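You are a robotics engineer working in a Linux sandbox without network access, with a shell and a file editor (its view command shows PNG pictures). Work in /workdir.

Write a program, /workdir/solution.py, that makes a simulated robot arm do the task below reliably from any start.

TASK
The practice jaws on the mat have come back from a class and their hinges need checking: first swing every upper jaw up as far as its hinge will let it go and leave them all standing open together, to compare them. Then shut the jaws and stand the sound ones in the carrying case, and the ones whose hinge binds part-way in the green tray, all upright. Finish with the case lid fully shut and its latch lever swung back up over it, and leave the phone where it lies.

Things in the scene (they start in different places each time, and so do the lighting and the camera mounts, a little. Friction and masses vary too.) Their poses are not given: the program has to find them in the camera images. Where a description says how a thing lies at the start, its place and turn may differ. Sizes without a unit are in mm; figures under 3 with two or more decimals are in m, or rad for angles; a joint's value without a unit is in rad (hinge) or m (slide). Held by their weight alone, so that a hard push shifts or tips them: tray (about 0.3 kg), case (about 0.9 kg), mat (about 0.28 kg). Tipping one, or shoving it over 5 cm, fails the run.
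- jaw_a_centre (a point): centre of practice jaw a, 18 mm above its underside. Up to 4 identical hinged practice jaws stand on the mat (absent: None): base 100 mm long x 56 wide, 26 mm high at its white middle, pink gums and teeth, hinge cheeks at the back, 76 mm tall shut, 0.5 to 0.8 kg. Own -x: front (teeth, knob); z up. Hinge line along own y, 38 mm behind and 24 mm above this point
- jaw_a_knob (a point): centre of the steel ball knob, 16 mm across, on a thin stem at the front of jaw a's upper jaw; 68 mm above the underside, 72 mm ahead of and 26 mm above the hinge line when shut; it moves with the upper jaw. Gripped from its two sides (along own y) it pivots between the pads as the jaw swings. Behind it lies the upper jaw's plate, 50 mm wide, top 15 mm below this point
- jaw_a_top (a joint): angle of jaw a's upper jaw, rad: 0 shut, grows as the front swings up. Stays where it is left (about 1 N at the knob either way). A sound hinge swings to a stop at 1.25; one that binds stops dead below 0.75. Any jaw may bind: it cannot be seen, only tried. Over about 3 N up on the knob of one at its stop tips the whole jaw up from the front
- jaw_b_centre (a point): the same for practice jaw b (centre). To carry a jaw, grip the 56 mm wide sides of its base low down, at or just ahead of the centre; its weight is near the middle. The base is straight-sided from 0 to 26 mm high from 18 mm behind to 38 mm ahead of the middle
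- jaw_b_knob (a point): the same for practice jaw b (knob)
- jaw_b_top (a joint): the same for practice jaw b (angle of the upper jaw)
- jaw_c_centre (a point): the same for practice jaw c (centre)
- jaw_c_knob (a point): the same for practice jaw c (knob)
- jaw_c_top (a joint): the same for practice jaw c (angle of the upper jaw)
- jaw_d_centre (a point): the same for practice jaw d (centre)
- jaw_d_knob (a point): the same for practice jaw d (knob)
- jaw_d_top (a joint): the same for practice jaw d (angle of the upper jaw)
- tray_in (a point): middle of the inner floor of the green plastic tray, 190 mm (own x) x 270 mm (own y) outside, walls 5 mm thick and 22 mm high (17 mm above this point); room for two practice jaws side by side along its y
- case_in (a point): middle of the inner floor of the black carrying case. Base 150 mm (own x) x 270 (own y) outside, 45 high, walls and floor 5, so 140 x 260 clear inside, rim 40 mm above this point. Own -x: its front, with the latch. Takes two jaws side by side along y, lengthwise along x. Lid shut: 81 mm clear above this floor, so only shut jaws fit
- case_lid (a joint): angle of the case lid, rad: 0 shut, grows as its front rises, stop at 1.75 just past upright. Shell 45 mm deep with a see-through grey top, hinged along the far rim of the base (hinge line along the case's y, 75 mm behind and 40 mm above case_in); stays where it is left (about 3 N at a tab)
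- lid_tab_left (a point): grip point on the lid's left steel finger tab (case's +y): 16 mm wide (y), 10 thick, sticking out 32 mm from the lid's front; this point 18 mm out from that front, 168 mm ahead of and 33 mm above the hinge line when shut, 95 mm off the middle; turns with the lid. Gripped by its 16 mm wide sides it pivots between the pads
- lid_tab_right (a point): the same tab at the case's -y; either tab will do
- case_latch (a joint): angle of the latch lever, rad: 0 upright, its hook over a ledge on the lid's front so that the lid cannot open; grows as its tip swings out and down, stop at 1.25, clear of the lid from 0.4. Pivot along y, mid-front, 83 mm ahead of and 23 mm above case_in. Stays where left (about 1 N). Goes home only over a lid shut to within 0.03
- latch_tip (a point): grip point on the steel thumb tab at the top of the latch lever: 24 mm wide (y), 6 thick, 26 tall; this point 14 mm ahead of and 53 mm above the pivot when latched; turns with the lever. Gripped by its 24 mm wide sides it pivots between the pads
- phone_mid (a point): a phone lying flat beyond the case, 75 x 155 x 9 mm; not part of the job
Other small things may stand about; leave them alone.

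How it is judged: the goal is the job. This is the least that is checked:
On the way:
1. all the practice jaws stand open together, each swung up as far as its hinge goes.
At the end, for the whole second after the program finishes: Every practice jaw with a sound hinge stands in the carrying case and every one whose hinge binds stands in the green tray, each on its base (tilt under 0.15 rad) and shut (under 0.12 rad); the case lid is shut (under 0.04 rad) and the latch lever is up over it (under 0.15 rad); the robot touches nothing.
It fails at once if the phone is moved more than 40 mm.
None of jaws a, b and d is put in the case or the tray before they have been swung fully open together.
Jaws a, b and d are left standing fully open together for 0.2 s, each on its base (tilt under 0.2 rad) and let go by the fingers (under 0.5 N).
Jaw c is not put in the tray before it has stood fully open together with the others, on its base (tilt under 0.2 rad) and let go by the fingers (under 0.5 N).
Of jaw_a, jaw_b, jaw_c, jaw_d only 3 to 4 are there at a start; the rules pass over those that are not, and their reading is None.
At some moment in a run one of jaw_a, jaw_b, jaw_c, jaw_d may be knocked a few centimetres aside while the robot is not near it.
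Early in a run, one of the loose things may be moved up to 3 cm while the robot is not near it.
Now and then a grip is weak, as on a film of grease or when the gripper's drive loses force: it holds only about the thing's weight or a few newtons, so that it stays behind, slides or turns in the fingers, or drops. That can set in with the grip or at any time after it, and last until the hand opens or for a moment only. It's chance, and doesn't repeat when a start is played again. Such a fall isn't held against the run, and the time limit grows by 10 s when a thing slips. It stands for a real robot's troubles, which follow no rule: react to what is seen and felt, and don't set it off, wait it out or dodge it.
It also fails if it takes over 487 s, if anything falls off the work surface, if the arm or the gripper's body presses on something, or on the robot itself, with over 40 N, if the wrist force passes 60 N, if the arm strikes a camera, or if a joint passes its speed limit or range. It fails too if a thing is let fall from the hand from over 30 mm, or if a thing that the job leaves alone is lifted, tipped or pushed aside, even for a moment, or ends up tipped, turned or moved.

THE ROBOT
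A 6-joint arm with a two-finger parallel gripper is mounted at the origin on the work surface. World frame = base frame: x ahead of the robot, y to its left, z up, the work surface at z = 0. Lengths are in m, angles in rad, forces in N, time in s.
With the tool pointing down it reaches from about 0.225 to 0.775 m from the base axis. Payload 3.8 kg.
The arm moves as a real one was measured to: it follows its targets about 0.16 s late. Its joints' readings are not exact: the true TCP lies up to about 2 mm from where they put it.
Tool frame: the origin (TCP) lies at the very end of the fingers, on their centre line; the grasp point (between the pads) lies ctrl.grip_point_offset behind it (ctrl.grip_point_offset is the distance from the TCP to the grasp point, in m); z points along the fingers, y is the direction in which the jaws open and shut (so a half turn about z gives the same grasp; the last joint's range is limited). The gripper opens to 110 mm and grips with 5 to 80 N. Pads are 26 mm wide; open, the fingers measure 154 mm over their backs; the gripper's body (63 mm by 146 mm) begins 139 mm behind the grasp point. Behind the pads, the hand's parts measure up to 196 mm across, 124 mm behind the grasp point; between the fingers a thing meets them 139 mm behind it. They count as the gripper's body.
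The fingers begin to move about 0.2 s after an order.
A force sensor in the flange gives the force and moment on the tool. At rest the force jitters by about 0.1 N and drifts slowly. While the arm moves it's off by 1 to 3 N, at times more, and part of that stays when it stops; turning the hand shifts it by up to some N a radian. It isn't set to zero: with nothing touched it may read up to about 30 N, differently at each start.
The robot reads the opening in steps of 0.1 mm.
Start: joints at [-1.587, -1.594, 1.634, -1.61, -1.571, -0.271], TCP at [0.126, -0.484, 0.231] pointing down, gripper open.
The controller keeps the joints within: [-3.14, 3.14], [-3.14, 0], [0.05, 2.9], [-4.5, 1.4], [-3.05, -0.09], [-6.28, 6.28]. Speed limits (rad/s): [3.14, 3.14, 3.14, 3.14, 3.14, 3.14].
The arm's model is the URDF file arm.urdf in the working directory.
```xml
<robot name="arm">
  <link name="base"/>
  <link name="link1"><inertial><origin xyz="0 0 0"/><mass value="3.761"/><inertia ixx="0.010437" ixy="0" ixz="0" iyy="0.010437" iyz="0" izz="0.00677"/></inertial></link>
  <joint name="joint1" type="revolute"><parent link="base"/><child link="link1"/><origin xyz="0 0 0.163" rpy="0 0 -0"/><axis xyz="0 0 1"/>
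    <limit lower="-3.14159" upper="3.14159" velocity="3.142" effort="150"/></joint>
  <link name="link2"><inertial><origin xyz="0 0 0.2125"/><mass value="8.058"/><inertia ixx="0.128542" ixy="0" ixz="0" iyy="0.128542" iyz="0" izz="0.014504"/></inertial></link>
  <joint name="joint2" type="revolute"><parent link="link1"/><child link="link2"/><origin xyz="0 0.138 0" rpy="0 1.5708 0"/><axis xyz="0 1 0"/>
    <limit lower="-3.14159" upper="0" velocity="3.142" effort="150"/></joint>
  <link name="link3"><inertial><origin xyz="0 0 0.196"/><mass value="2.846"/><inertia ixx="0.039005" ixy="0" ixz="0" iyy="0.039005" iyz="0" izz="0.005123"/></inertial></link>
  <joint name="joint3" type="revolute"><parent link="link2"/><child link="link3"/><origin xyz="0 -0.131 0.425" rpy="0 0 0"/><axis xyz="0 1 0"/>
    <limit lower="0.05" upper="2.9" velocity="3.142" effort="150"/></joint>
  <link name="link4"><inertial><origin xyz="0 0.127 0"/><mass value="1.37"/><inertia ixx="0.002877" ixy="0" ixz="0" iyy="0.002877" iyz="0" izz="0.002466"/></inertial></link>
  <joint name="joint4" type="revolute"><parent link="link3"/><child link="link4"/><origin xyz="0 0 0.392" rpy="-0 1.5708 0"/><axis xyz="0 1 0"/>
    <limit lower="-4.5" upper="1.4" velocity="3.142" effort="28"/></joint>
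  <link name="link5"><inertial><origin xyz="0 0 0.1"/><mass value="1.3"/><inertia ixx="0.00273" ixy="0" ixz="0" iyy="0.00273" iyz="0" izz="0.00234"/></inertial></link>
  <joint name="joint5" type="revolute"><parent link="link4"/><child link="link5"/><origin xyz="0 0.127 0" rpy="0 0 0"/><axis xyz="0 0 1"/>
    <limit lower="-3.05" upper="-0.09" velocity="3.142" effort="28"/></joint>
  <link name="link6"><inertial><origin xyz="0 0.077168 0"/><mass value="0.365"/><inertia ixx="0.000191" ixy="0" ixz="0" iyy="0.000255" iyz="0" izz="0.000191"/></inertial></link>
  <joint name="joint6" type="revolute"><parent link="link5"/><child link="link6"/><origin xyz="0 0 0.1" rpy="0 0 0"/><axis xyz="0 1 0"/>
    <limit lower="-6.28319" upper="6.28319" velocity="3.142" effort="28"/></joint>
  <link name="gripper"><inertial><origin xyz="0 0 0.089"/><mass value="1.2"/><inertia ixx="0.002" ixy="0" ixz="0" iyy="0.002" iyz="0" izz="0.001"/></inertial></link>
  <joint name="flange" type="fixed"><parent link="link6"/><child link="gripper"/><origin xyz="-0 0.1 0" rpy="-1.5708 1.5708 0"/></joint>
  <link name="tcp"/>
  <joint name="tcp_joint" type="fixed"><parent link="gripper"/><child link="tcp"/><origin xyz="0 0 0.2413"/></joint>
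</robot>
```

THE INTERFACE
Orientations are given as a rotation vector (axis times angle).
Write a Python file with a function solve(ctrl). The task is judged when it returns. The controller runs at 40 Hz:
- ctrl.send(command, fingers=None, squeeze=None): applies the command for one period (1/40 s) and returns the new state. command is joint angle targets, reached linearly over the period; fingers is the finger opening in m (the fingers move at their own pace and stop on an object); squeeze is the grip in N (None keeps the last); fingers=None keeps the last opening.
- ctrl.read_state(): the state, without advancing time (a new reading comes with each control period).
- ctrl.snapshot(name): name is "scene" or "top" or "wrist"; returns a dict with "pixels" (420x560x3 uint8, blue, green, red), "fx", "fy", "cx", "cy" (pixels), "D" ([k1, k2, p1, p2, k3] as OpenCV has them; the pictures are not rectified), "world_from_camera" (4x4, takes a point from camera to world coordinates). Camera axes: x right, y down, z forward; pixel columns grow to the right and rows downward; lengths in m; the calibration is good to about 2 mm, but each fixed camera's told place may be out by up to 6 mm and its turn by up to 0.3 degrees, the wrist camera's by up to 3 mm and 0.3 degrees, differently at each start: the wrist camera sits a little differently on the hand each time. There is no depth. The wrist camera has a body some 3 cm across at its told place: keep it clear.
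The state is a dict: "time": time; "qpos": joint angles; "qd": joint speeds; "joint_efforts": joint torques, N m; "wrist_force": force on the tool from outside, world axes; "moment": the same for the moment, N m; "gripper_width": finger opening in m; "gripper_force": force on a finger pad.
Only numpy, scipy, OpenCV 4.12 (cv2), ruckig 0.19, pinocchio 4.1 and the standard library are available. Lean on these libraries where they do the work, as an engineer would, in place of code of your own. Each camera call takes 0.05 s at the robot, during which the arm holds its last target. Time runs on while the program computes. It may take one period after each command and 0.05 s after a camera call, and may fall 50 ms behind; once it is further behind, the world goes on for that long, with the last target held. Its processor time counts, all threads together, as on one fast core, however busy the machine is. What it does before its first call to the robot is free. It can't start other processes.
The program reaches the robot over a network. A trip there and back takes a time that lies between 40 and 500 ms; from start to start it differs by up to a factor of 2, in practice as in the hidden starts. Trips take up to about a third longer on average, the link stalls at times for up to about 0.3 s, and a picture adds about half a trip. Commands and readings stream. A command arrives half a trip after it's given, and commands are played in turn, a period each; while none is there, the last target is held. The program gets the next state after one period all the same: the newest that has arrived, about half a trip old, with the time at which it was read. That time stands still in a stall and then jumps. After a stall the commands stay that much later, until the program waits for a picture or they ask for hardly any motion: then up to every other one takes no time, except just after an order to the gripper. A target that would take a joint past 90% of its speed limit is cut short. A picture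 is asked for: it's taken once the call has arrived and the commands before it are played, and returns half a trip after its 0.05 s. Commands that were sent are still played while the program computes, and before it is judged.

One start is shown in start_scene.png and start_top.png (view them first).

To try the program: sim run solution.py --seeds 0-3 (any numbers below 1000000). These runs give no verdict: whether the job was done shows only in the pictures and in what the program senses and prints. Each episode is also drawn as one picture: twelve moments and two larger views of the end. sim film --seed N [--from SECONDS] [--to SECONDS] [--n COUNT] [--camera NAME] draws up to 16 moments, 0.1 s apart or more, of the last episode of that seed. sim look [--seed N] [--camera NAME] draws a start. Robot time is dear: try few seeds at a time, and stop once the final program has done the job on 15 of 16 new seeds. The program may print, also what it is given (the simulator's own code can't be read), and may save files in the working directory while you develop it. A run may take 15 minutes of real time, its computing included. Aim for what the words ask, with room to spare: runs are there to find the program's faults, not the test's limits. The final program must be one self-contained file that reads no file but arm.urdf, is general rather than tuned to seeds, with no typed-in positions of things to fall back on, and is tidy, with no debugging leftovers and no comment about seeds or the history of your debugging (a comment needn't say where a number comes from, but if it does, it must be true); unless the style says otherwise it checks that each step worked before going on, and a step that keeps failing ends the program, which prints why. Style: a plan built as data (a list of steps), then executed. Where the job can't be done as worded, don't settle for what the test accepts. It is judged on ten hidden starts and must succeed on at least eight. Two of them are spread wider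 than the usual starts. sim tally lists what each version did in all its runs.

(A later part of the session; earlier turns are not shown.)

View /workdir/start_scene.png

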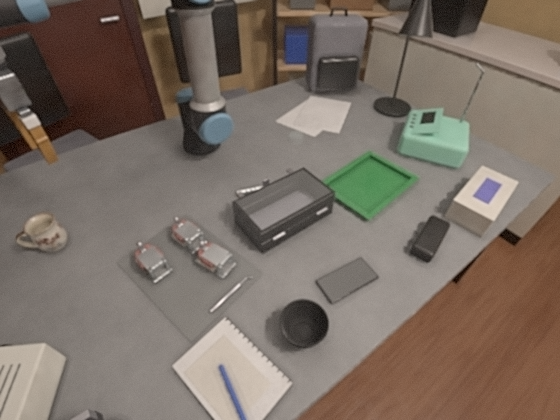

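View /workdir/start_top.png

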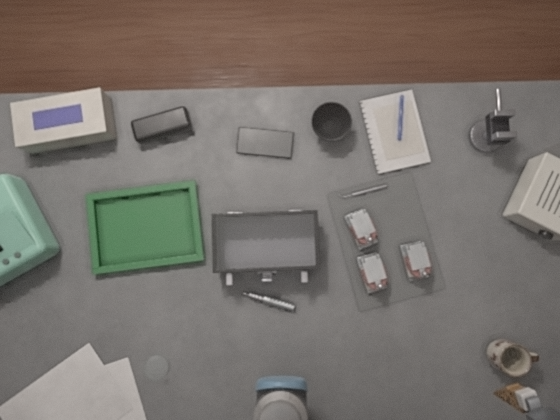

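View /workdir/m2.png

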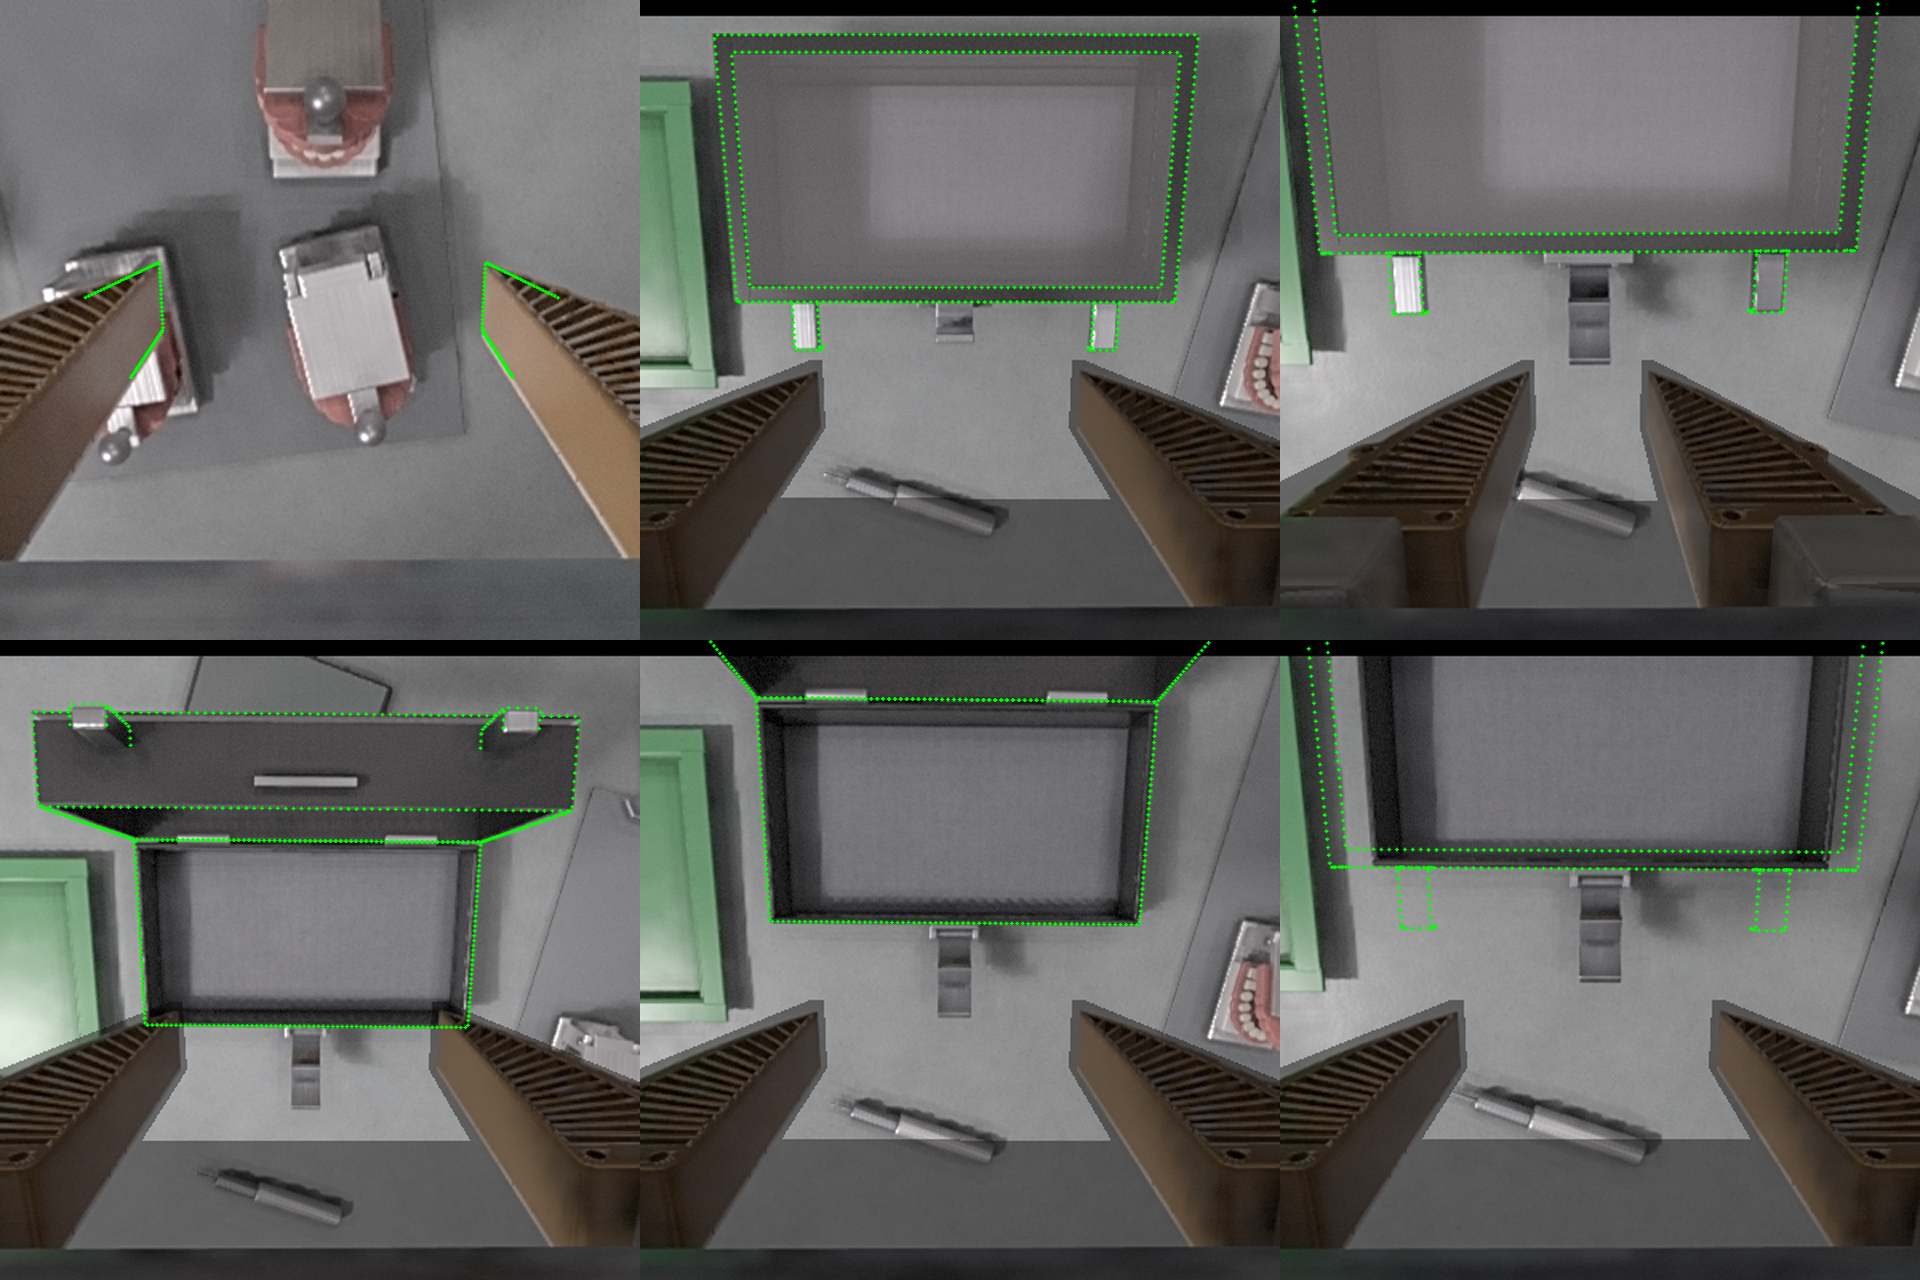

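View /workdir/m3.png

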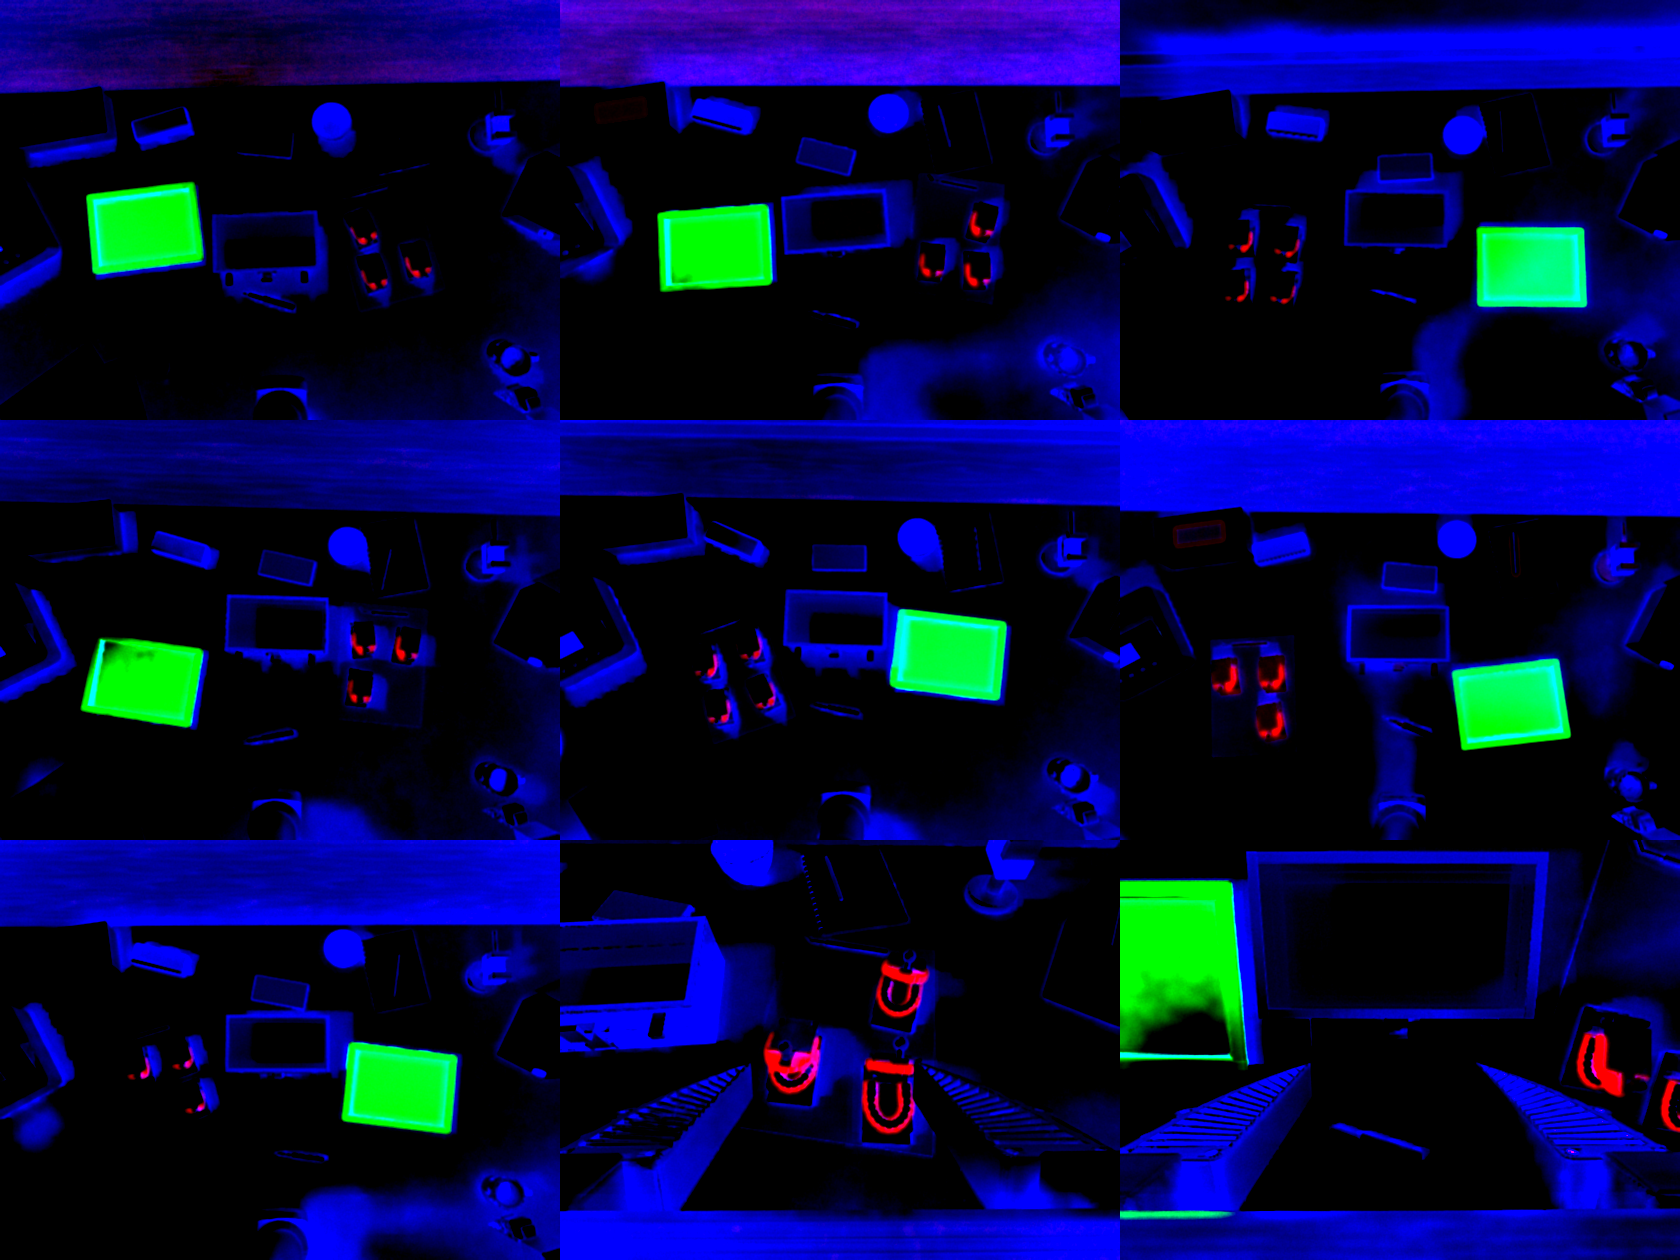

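```bash
cd /workdir; python3 - <<'E'
import sys;sys.path.insert(0,'dev');sys.path.insert(0,'.')
from vt import *
from solution import *
s=pickle.load(open(glob.glob('data/survey*')[0],'rb'))
for i in(1,8):
    v=View(s[i])
    for p in v.blobs(v.green,.022,3)[:3]:print(len(p),cv2.minAreaRect(p[:,:2].astype('f4')))
o,L=pickle.load(open('data/exp1.pkl','rb'))
for k in(.0115,.012,.0125,.013,.0135,.014):
  r=[]
  for i in(0,22,26,27,5,24):
    p=o[i];v=View(p);ro,pi,y=pin.rpy.matrixToRpy(p['T'][:3,:3]@HAND_FROM_TOOL);h=make_pose(p['T'][:3,3],y,pi)
    lines=[]
    for side in (1, -1):
        y = side * p['w'] / 2
        near, far = np.array([12 * MM, y, 0]), np.array([-12 * MM, y, 0])
        lines += [(near, far), (far, far + [0, 0, 0.04]), (near, near + [0, side * k, 0.04])]
    e,q=v.fit(Model([Wire(lines)],1.5),h,{X:.002,Y:.002,Z:.002});r.append([e,*(-to_own(h,q[:3])*1e3)])
  print(k,np.mean(r,0),np.std(r,0))
cv2.imwrite('m.png',np.hstack([ortho(s[8],.465,.305,.022,.05,.13,.17,.0004),cv2.resize(o[21]['pixels'][150:250,0:100],(650,650),interpolation=cv2.INTER_CUBIC)]))
E
```

View /workdir/m.png

```text
9427 ((0.5040860176086426, 0.33113670349121094), (0.22405554354190826, 0.30837419629096985), 3.9258360862731934)
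119 ((0.5945944786071777, 0.6841001510620117), (0.08664200454950333, 0.02138245664536953), 28.978893280029297)
12 ((0.5622251629829407, 0.6426553726196289), (0.018635151907801628, 0.0035461420193314552), 28.819766998291016)
44393 ((0.4972153306007385, 0.3312932848930359), (0.22083429992198944, 0.3030494451522827), 3.6393027305603027)
2249 ((0.1454126089811325, 0.3352969288825989), (0.018353942781686783, 0.354159951210022), 0.02949923276901245)
0.0115 [ 0.5628  0.1146  0.7066 -0.3101] [0.0271 0.1585 0.0613 0.7751]
0.012 [0.5673 0.202  0.9454 0.8475] [0.0259 0.4725 0.4134 3.4096]
0.0125 [0.5759 0.1425 0.9354 1.1136] [0.0255 0.5149 0.4628 3.1001]
0.013 [0.5846 0.0754 0.9201 0.745 ] [0.0234 0.584  0.3967 2.9966]
0.0135 [0.5903 0.1661 0.9098 1.0938] [0.0244 0.5862 0.4333 3.0113]
0.014 [0.5982 0.2909 0.9327 1.0606] [0.026  0.5166 0.3861 2.9011]
```

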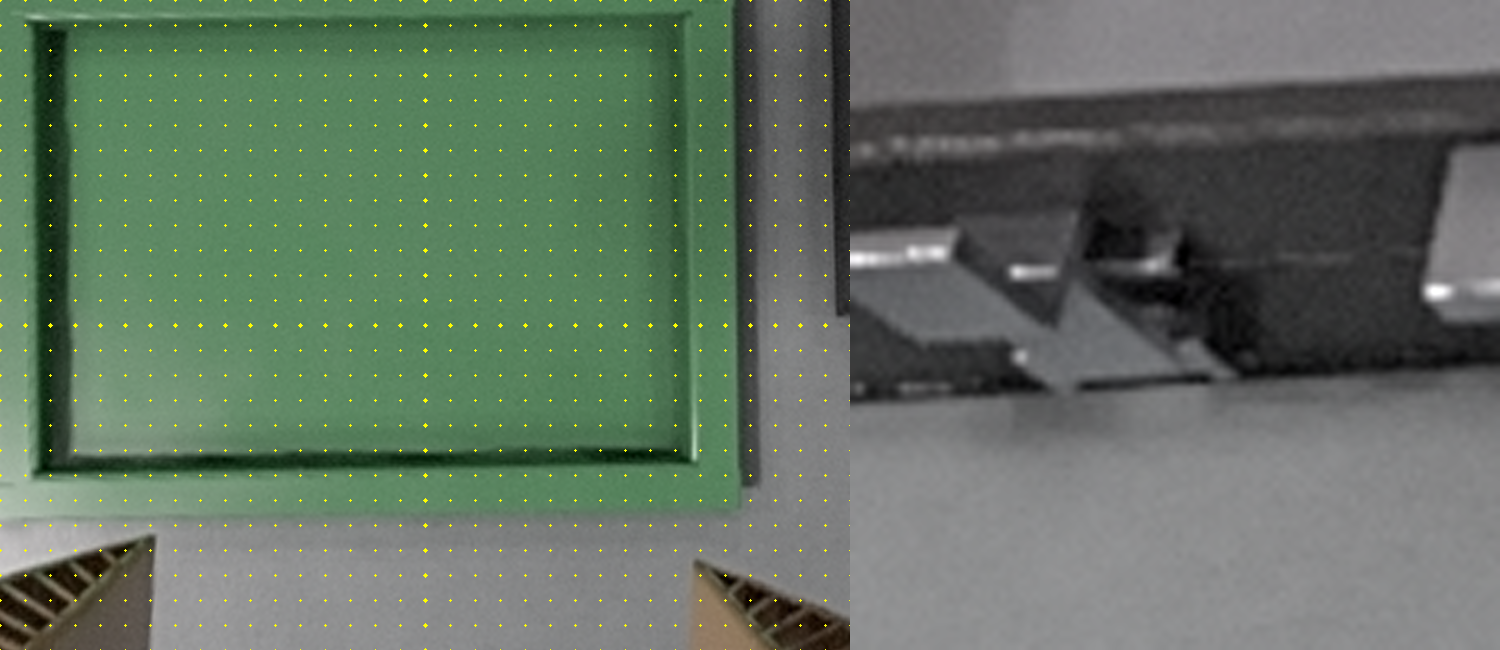

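```bash
cd /workdir; python3 - <<'E'
s=open('solution.py').read()
def rep(a,b):
    global s
    assert s.count(a)==1,(s.count(a),a);s=s.replace(a,b)
rep('TRAY = Model([Prism(rectangle(-95, 95, -135, 135), 0, 22, shade=1)], spacing=6)','TRAY_OUTLINE = Prism(rectangle(-110, 110, -150, 150), 0, 22)    # with the flange round its walls')
rep('TRAY.parts[0].corners','TRAY_OUTLINE.corners')
rep('[0.19, 0.27]).max() < 0.025','[0.222, 0.302]).max() < 0.025')
rep('side * 0.0115','side * 0.0145')
rep('for x in (-0.032, 0.034)','for x in (-0.032, 0.026)')
rep('''        self.camera_shift = np.zeros(3)    # from the wrist camera's told place to its true one, hand's frame
''','''        self.camera_shifts = []    # from the wrist camera's told place to its true one, in the hand's frame
''')
a=s.index('    def wrist_view(self)');b=s.index('def load(')
s=s[:a]+'''    def wrist_view(self):
        """A wrist picture with the hand blanked out, and the camera's place corrected by the fingers in it."""
        self.wait(0.4)
        view = View(self.ctrl.snapshot("wrist"))
        self.record(self.ctrl.read_state())
        hand, opening = self.now.hand, self.now.width
        if len(self.camera_shifts) < 7 and opening > FULLY_OPEN - 2 * MM:
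            fingers = finger_model(opening)
            _, seen = view.match_edges(fingers, [hand], 6 * MM, blur=1.0)
            score, seen = view.fit(fingers, seen, {X: 2 * MM, Y: 2 * MM, Z: 2 * MM})
            if score > 0.45 and np.linalg.norm(seen[:3] - hand[:3]) < 8 * MM:
                self.camera_shifts.append(-to_own(hand, seen[:3]))
        if self.camera_shifts:
            view.eye = view.eye + rotation_of(hand) @ np.median(self.camera_shifts, axis=0)
        for solid in hand_solids(opening):
            view.ignore(to_world(hand, solid))
        return view


'''+s[b:]
rep('CAMERA_AHEAD = 0.069       # of the fingers\n','CAMERA_IN_HAND = np.array([0.069, 0.0, 0.221])\n')
rep('        self.calibrated = False\n','')
a=s.index('    def look_from(');b=s.index('    def find_tray')
s=s[:a]+'''    def look_from(self, pose, camera_x, height, pitch=0.0):
        """A wrist picture taken above the point `camera_x` along a thing's x axis, fingertips at `height`."""
        goal = make_pose([pose[X], pose[Y], height], pose[YAW], pitch)
        goal[:2] += camera_x * rotation_of(pose)[:2, 0] - (rotation_of(goal) @ CAMERA_IN_HAND)[:2]
        self.arm.rise(min(self.safe_height, self.arm.target[Z] + 0.07))
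        self.arm.fingers(FULLY_OPEN)
        self.arm.travel(goal, self.safe_height)
        return self.arm.wrist_view()

'''+s[b:]
rep('view = self.look_from(self.case, 0.04 if raised else -0.035, 0.265 if raised else 0.21)','view = self.look_from(self.case, 0.04, 0.265) if raised else self.look_from(self.case, -0.11, 0.21, -0.3)')
rep('if score < 0.35:\n                self.case','if score < 0.42:\n                self.case')
rep('''            latches = variants(pose, LATCH, np.arange(0, 1.26, 0.025))
            _, pose = view.match_edges(LEVER, latches, 0, [(CASE, pose)], blur=1.0)
''','''            if not raised:    # the latch's angle shows only from in front
                latches = variants(pose, LATCH, np.arange(0, 1.26, 0.025))
                _, pose = view.match_edges(LEVER, latches, 0, [(CASE, pose)], blur=1.0)
''')
rep('LID_OPEN, LATCH_OPEN = 1.70, 0.85','LID_OPEN, LATCH_OPEN, LATCH_CLEAR = 1.70, 0.75, 0.5')
s=s.replace('LATCH] < 0.55','LATCH] < LATCH_CLEAR').replace('LATCH] > 0.55','LATCH] > LATCH_CLEAR')
open('solution.py','w').write(s)
E
sed -i 's/TRAY.parts\[0\]/TRAY_OUTLINE/; s/(TRAY,j.tray)/(Model([TRAY_OUTLINE],6),j.tray)/' dev/t5.py; python3 dev/t5.py | tail -7
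cat > dev/wrap.py <<'E'


# ---- development logging
import pickle as _pk, os as _os, traceback as _tb
np.set_printoptions(precision=4, suppress=True, linewidth=160)
_solve = solve
_LOG = dict(states=[], shots=[], ev=[], fits=[])
class _Proxy:
    def __init__(s, c): s.c = c; s.grip_point_offset = c.grip_point_offset
    def send(s, q, **k):
        st = s.c.send(q, **k); _LOG['states'].append(dict(st, cmd=np.array(q), **k)); return st
    def read_state(s): return s.c.read_state()
    def snapshot(s, n):
        p = s.c.snapshot(n); st = s.c.read_state(); _LOG['shots'].append(dict(p, name=n, state=st)); return p
def _now(): return _LOG['states'][-1]['time'] if _LOG['states'] else 0
def _ev(m): _LOG['ev'].append((_now(), m))
def _trace(cls, name, fmt):
    f = getattr(cls, name)
    def g(self, *a, **k):
        r = f(self, *a, **k); _ev(name + ' ' + fmt(self, r, *a)); return r
    setattr(cls, name, g)
_names = {id(JAW): 'JAW', id(CASE): 'CASE', id(LEVER): 'LEVER'}
def _ff(s, r, m, *a):
    if id(m) in _names: _LOG['fits'].append((len(_LOG['shots']) - 1, _names[id(m)], r[0], r[1].copy(), s.eye.copy()))
    return f"#{len(_LOG['shots'])-1} {_names.get(id(m),'fingers')} {r[0]:.2f} {r[1]}"
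_trace(View, 'fit', _ff)
_trace(View, 'match_colour', lambda s, r, *a: f'{r[0]:.2f}')
_trace(View, 'match_edges', lambda s, r, m, *a: f'{r[0]:.2f}' + (_ff(s, r, m) if m is LEVER else ''))
_trace(Swing, 'turn', lambda s, r, *a: f'{a[:2]} -> {r} cmd {s.angle:.3f} meas {s.angle_at(s.arm.now):.3f}')
_trace(Swing, 'steady_resistance', lambda s, r: f'{r:.2f}')
_trace(Swing, 'let_go', lambda s, r: f'{r:.2f} at {s.angle:.3f}')
_trace(Arm, 'grip', lambda s, r, *a: f'{s.now.width:.4f} {s.now.pad_force:.1f}')
_tk = Swing.take
def _take(s, h):
    _tk(s, h); _LOG.setdefault('swings', []).append((_now(), s.hinge.index, s.hinge.handle, s.pose.copy(), [tuple(r) for r in s.free]))
Swing.take = _take
_trace(Job, 'look_in_hand', lambda s, r, *a: f'{r[0]-r[1]} w {s.arm.now.width:.4f} f {s.arm.now.pad_force:.1f}')
_trace(Job, 'survey', lambda s, r: f'shift {np.array(s.arm.camera_shifts)*1e3} tray {s.tray[:4]}')
_pr = print
def print(*a): _ev('## ' + ' '.join(map(str, a))); (None if ' done: ' in a[0] else _pr(*a))
def solve(ctrl):
    name = 'data/run_%s.pkl' % _os.urandom(3).hex(); _pr(name)
    try: _solve(_Proxy(ctrl))
    except Exception: _pr(_tb.format_exc()); raise
    finally: _pk.dump(_LOG, open(name, 'wb'))
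E
cat > dev/run.sh <<'E'
cd /workdir; cat solution.py dev/wrap.py > dev/logged.py; sim run dev/logged.py --seeds $1
E
cat > dev/show.py <<'E'
import sys;sys.path.insert(0,'dev');sys.path.insert(0,'.')
from vt import *
from solution import *
L=pickle.load(open('data/run_%s.pkl'%sys.argv[1],'rb'))
t0,t1=(float(sys.argv[2]),float(sys.argv[3])) if len(sys.argv)>2 else (0,999)
line=''
for t,m in L['ev']:
    if t0<=t<=t1:
        if m.startswith('match_') and '#' not in m:line+=m.split()[1]+' '
        elif 'fingers 0.' not in m:print('%.1f'%t,line,m);line=''
ims=[]
for i,n,sc,p,eye in L['fits']:
    sh=L['shots'][i]
    if not t0<=sh['state']['time']<=t1:continue
    v=View(sh);v.bgr=sh['pixels'];v.eye=eye
    im=overlay(v,globals()[n],p,*{'JAW':(75,1.6),'CASE':(200,.6),'LEVER':(40,3)}[n]);cv2.putText(im,'#%d %.2f %.2f'%(i,sc,p[7 if n=='LEVER' else 6]),(2,12),0,.45,(0,255,255));ims.append(im)
cv2.imwrite('m.png',sheet(ims,8))
class C:
    def read_state(s):return L['states'][0]
arm=Arm(C());arm.readings=deque()
for s in L['states']:arm.record(s)
R=list(arm.readings);ims=[]
for t,ix,h,pose,free in L.get('swings',[]):
    hinge=[x for x in(KNOB,*LID_TABS,LATCH_TAB) if x.handle==h][0];sw=Swing(arm,hinge,pose);sw.free=[Reading(*r) for r in free]
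    te=min([e for e,m in L['ev'] if e>t and (m.startswith('let_go') or m.startswith('##'))]+[R[-1].time])
    rr=[r for r in R if t-.5<r.time<te];T=np.array([r.time for r in rr]);A=np.array([sw.angle_at(r) for r in rr])
    F=np.array([load([r],sw.free,.008) for r in rr]);ey=rotation_of(pose)[:,1];tan=np.array([hinge.opening_direction(pose,a) for a in A])
    ims.append(plot([(T,-(F*tan).sum(1)),(T,(F*np.cross(tan,ey)).sum(1)*hinge.sense),(T,F@ey),(T,A*5)],600,260,'tan rad lat angle*5'))
T=np.array([r.time for r in R]);k=(T>t0)&(T<t1)
ims.append(plot([(T[k],np.array([r.force[2] for r in R])[k]-R[0].force[2]),(T[k],np.array([r.pad_force for r in R])[k]),(T[k],np.array([r.width*200 for r in R])[k])],600,260,'Fz pad w'))
cv2.imwrite('m2.png',sheet(ims,3))
E
sh dev/run.sh 1
```

View /workdir/m3.png

```text
0.3747480809688568 0.386485755443573 [0.5157 0.0309 0.     0.03  ] [0.5598 0.361  0.     0.1175] 3 1.5059010982513428
0.4247300326824188 0.465912401676178 [0.5674 0.0074 0.     0.07  ] [0.5041 0.3317 0.     0.0685] 3 1.398155689239502
0.32621774077415466 0.3538791835308075 [ 0.5778  0.0048  0.     -0.02  ] [ 0.4508 -0.3564  0.     -0.0096] 4 1.2435734272003174
0.3431446850299835 0.3420887887477875 [ 0.6145  0.002   0.     -0.03  ] [ 0.4727  0.3636  0.     -0.1567] 3 1.1657402515411377
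0.3652505874633789 0.36333441734313965 [ 0.6277  0.0046  0.     -0.05  ] [ 0.537  -0.2979  0.     -0.1332] 4 1.4155611991882324
0.3719743490219116 0.3839375674724579 [ 0.5882 -0.0004  0.     -0.02  ] [ 0.4045 -0.3006  0.      0.1076] 3 1.4458518028259277
0.38839346170425415 0.41228654980659485 [0.6145 0.002  0.     0.    ] [ 0.5008 -0.3259  0.     -0.1335] 3 1.4155209064483643
seed 1: ran (229.33 s, 4.88 s of it while the program computed)
  peaks (forces smoothed over 0.04 s; joint_speed as a share of its limit): {'wrist_N': 9.95, 'joint_speed': 0.51}
  printed:
    data/run_602c0c.pkl
     59.3 s  trouble: swing jaw 1 up to its stop: the fingers shut to 27 mm, not about 16 mm
    Finished: jaw 4 binds (0.26 rad), jaw 3 is sound (1.23 rad), jaw 2 binds (0.45 rad), jaw 1 is sound (1.23 rad)
seed 1 drawn, picture: /workdir/pics/film_3_1.png
1 run
```

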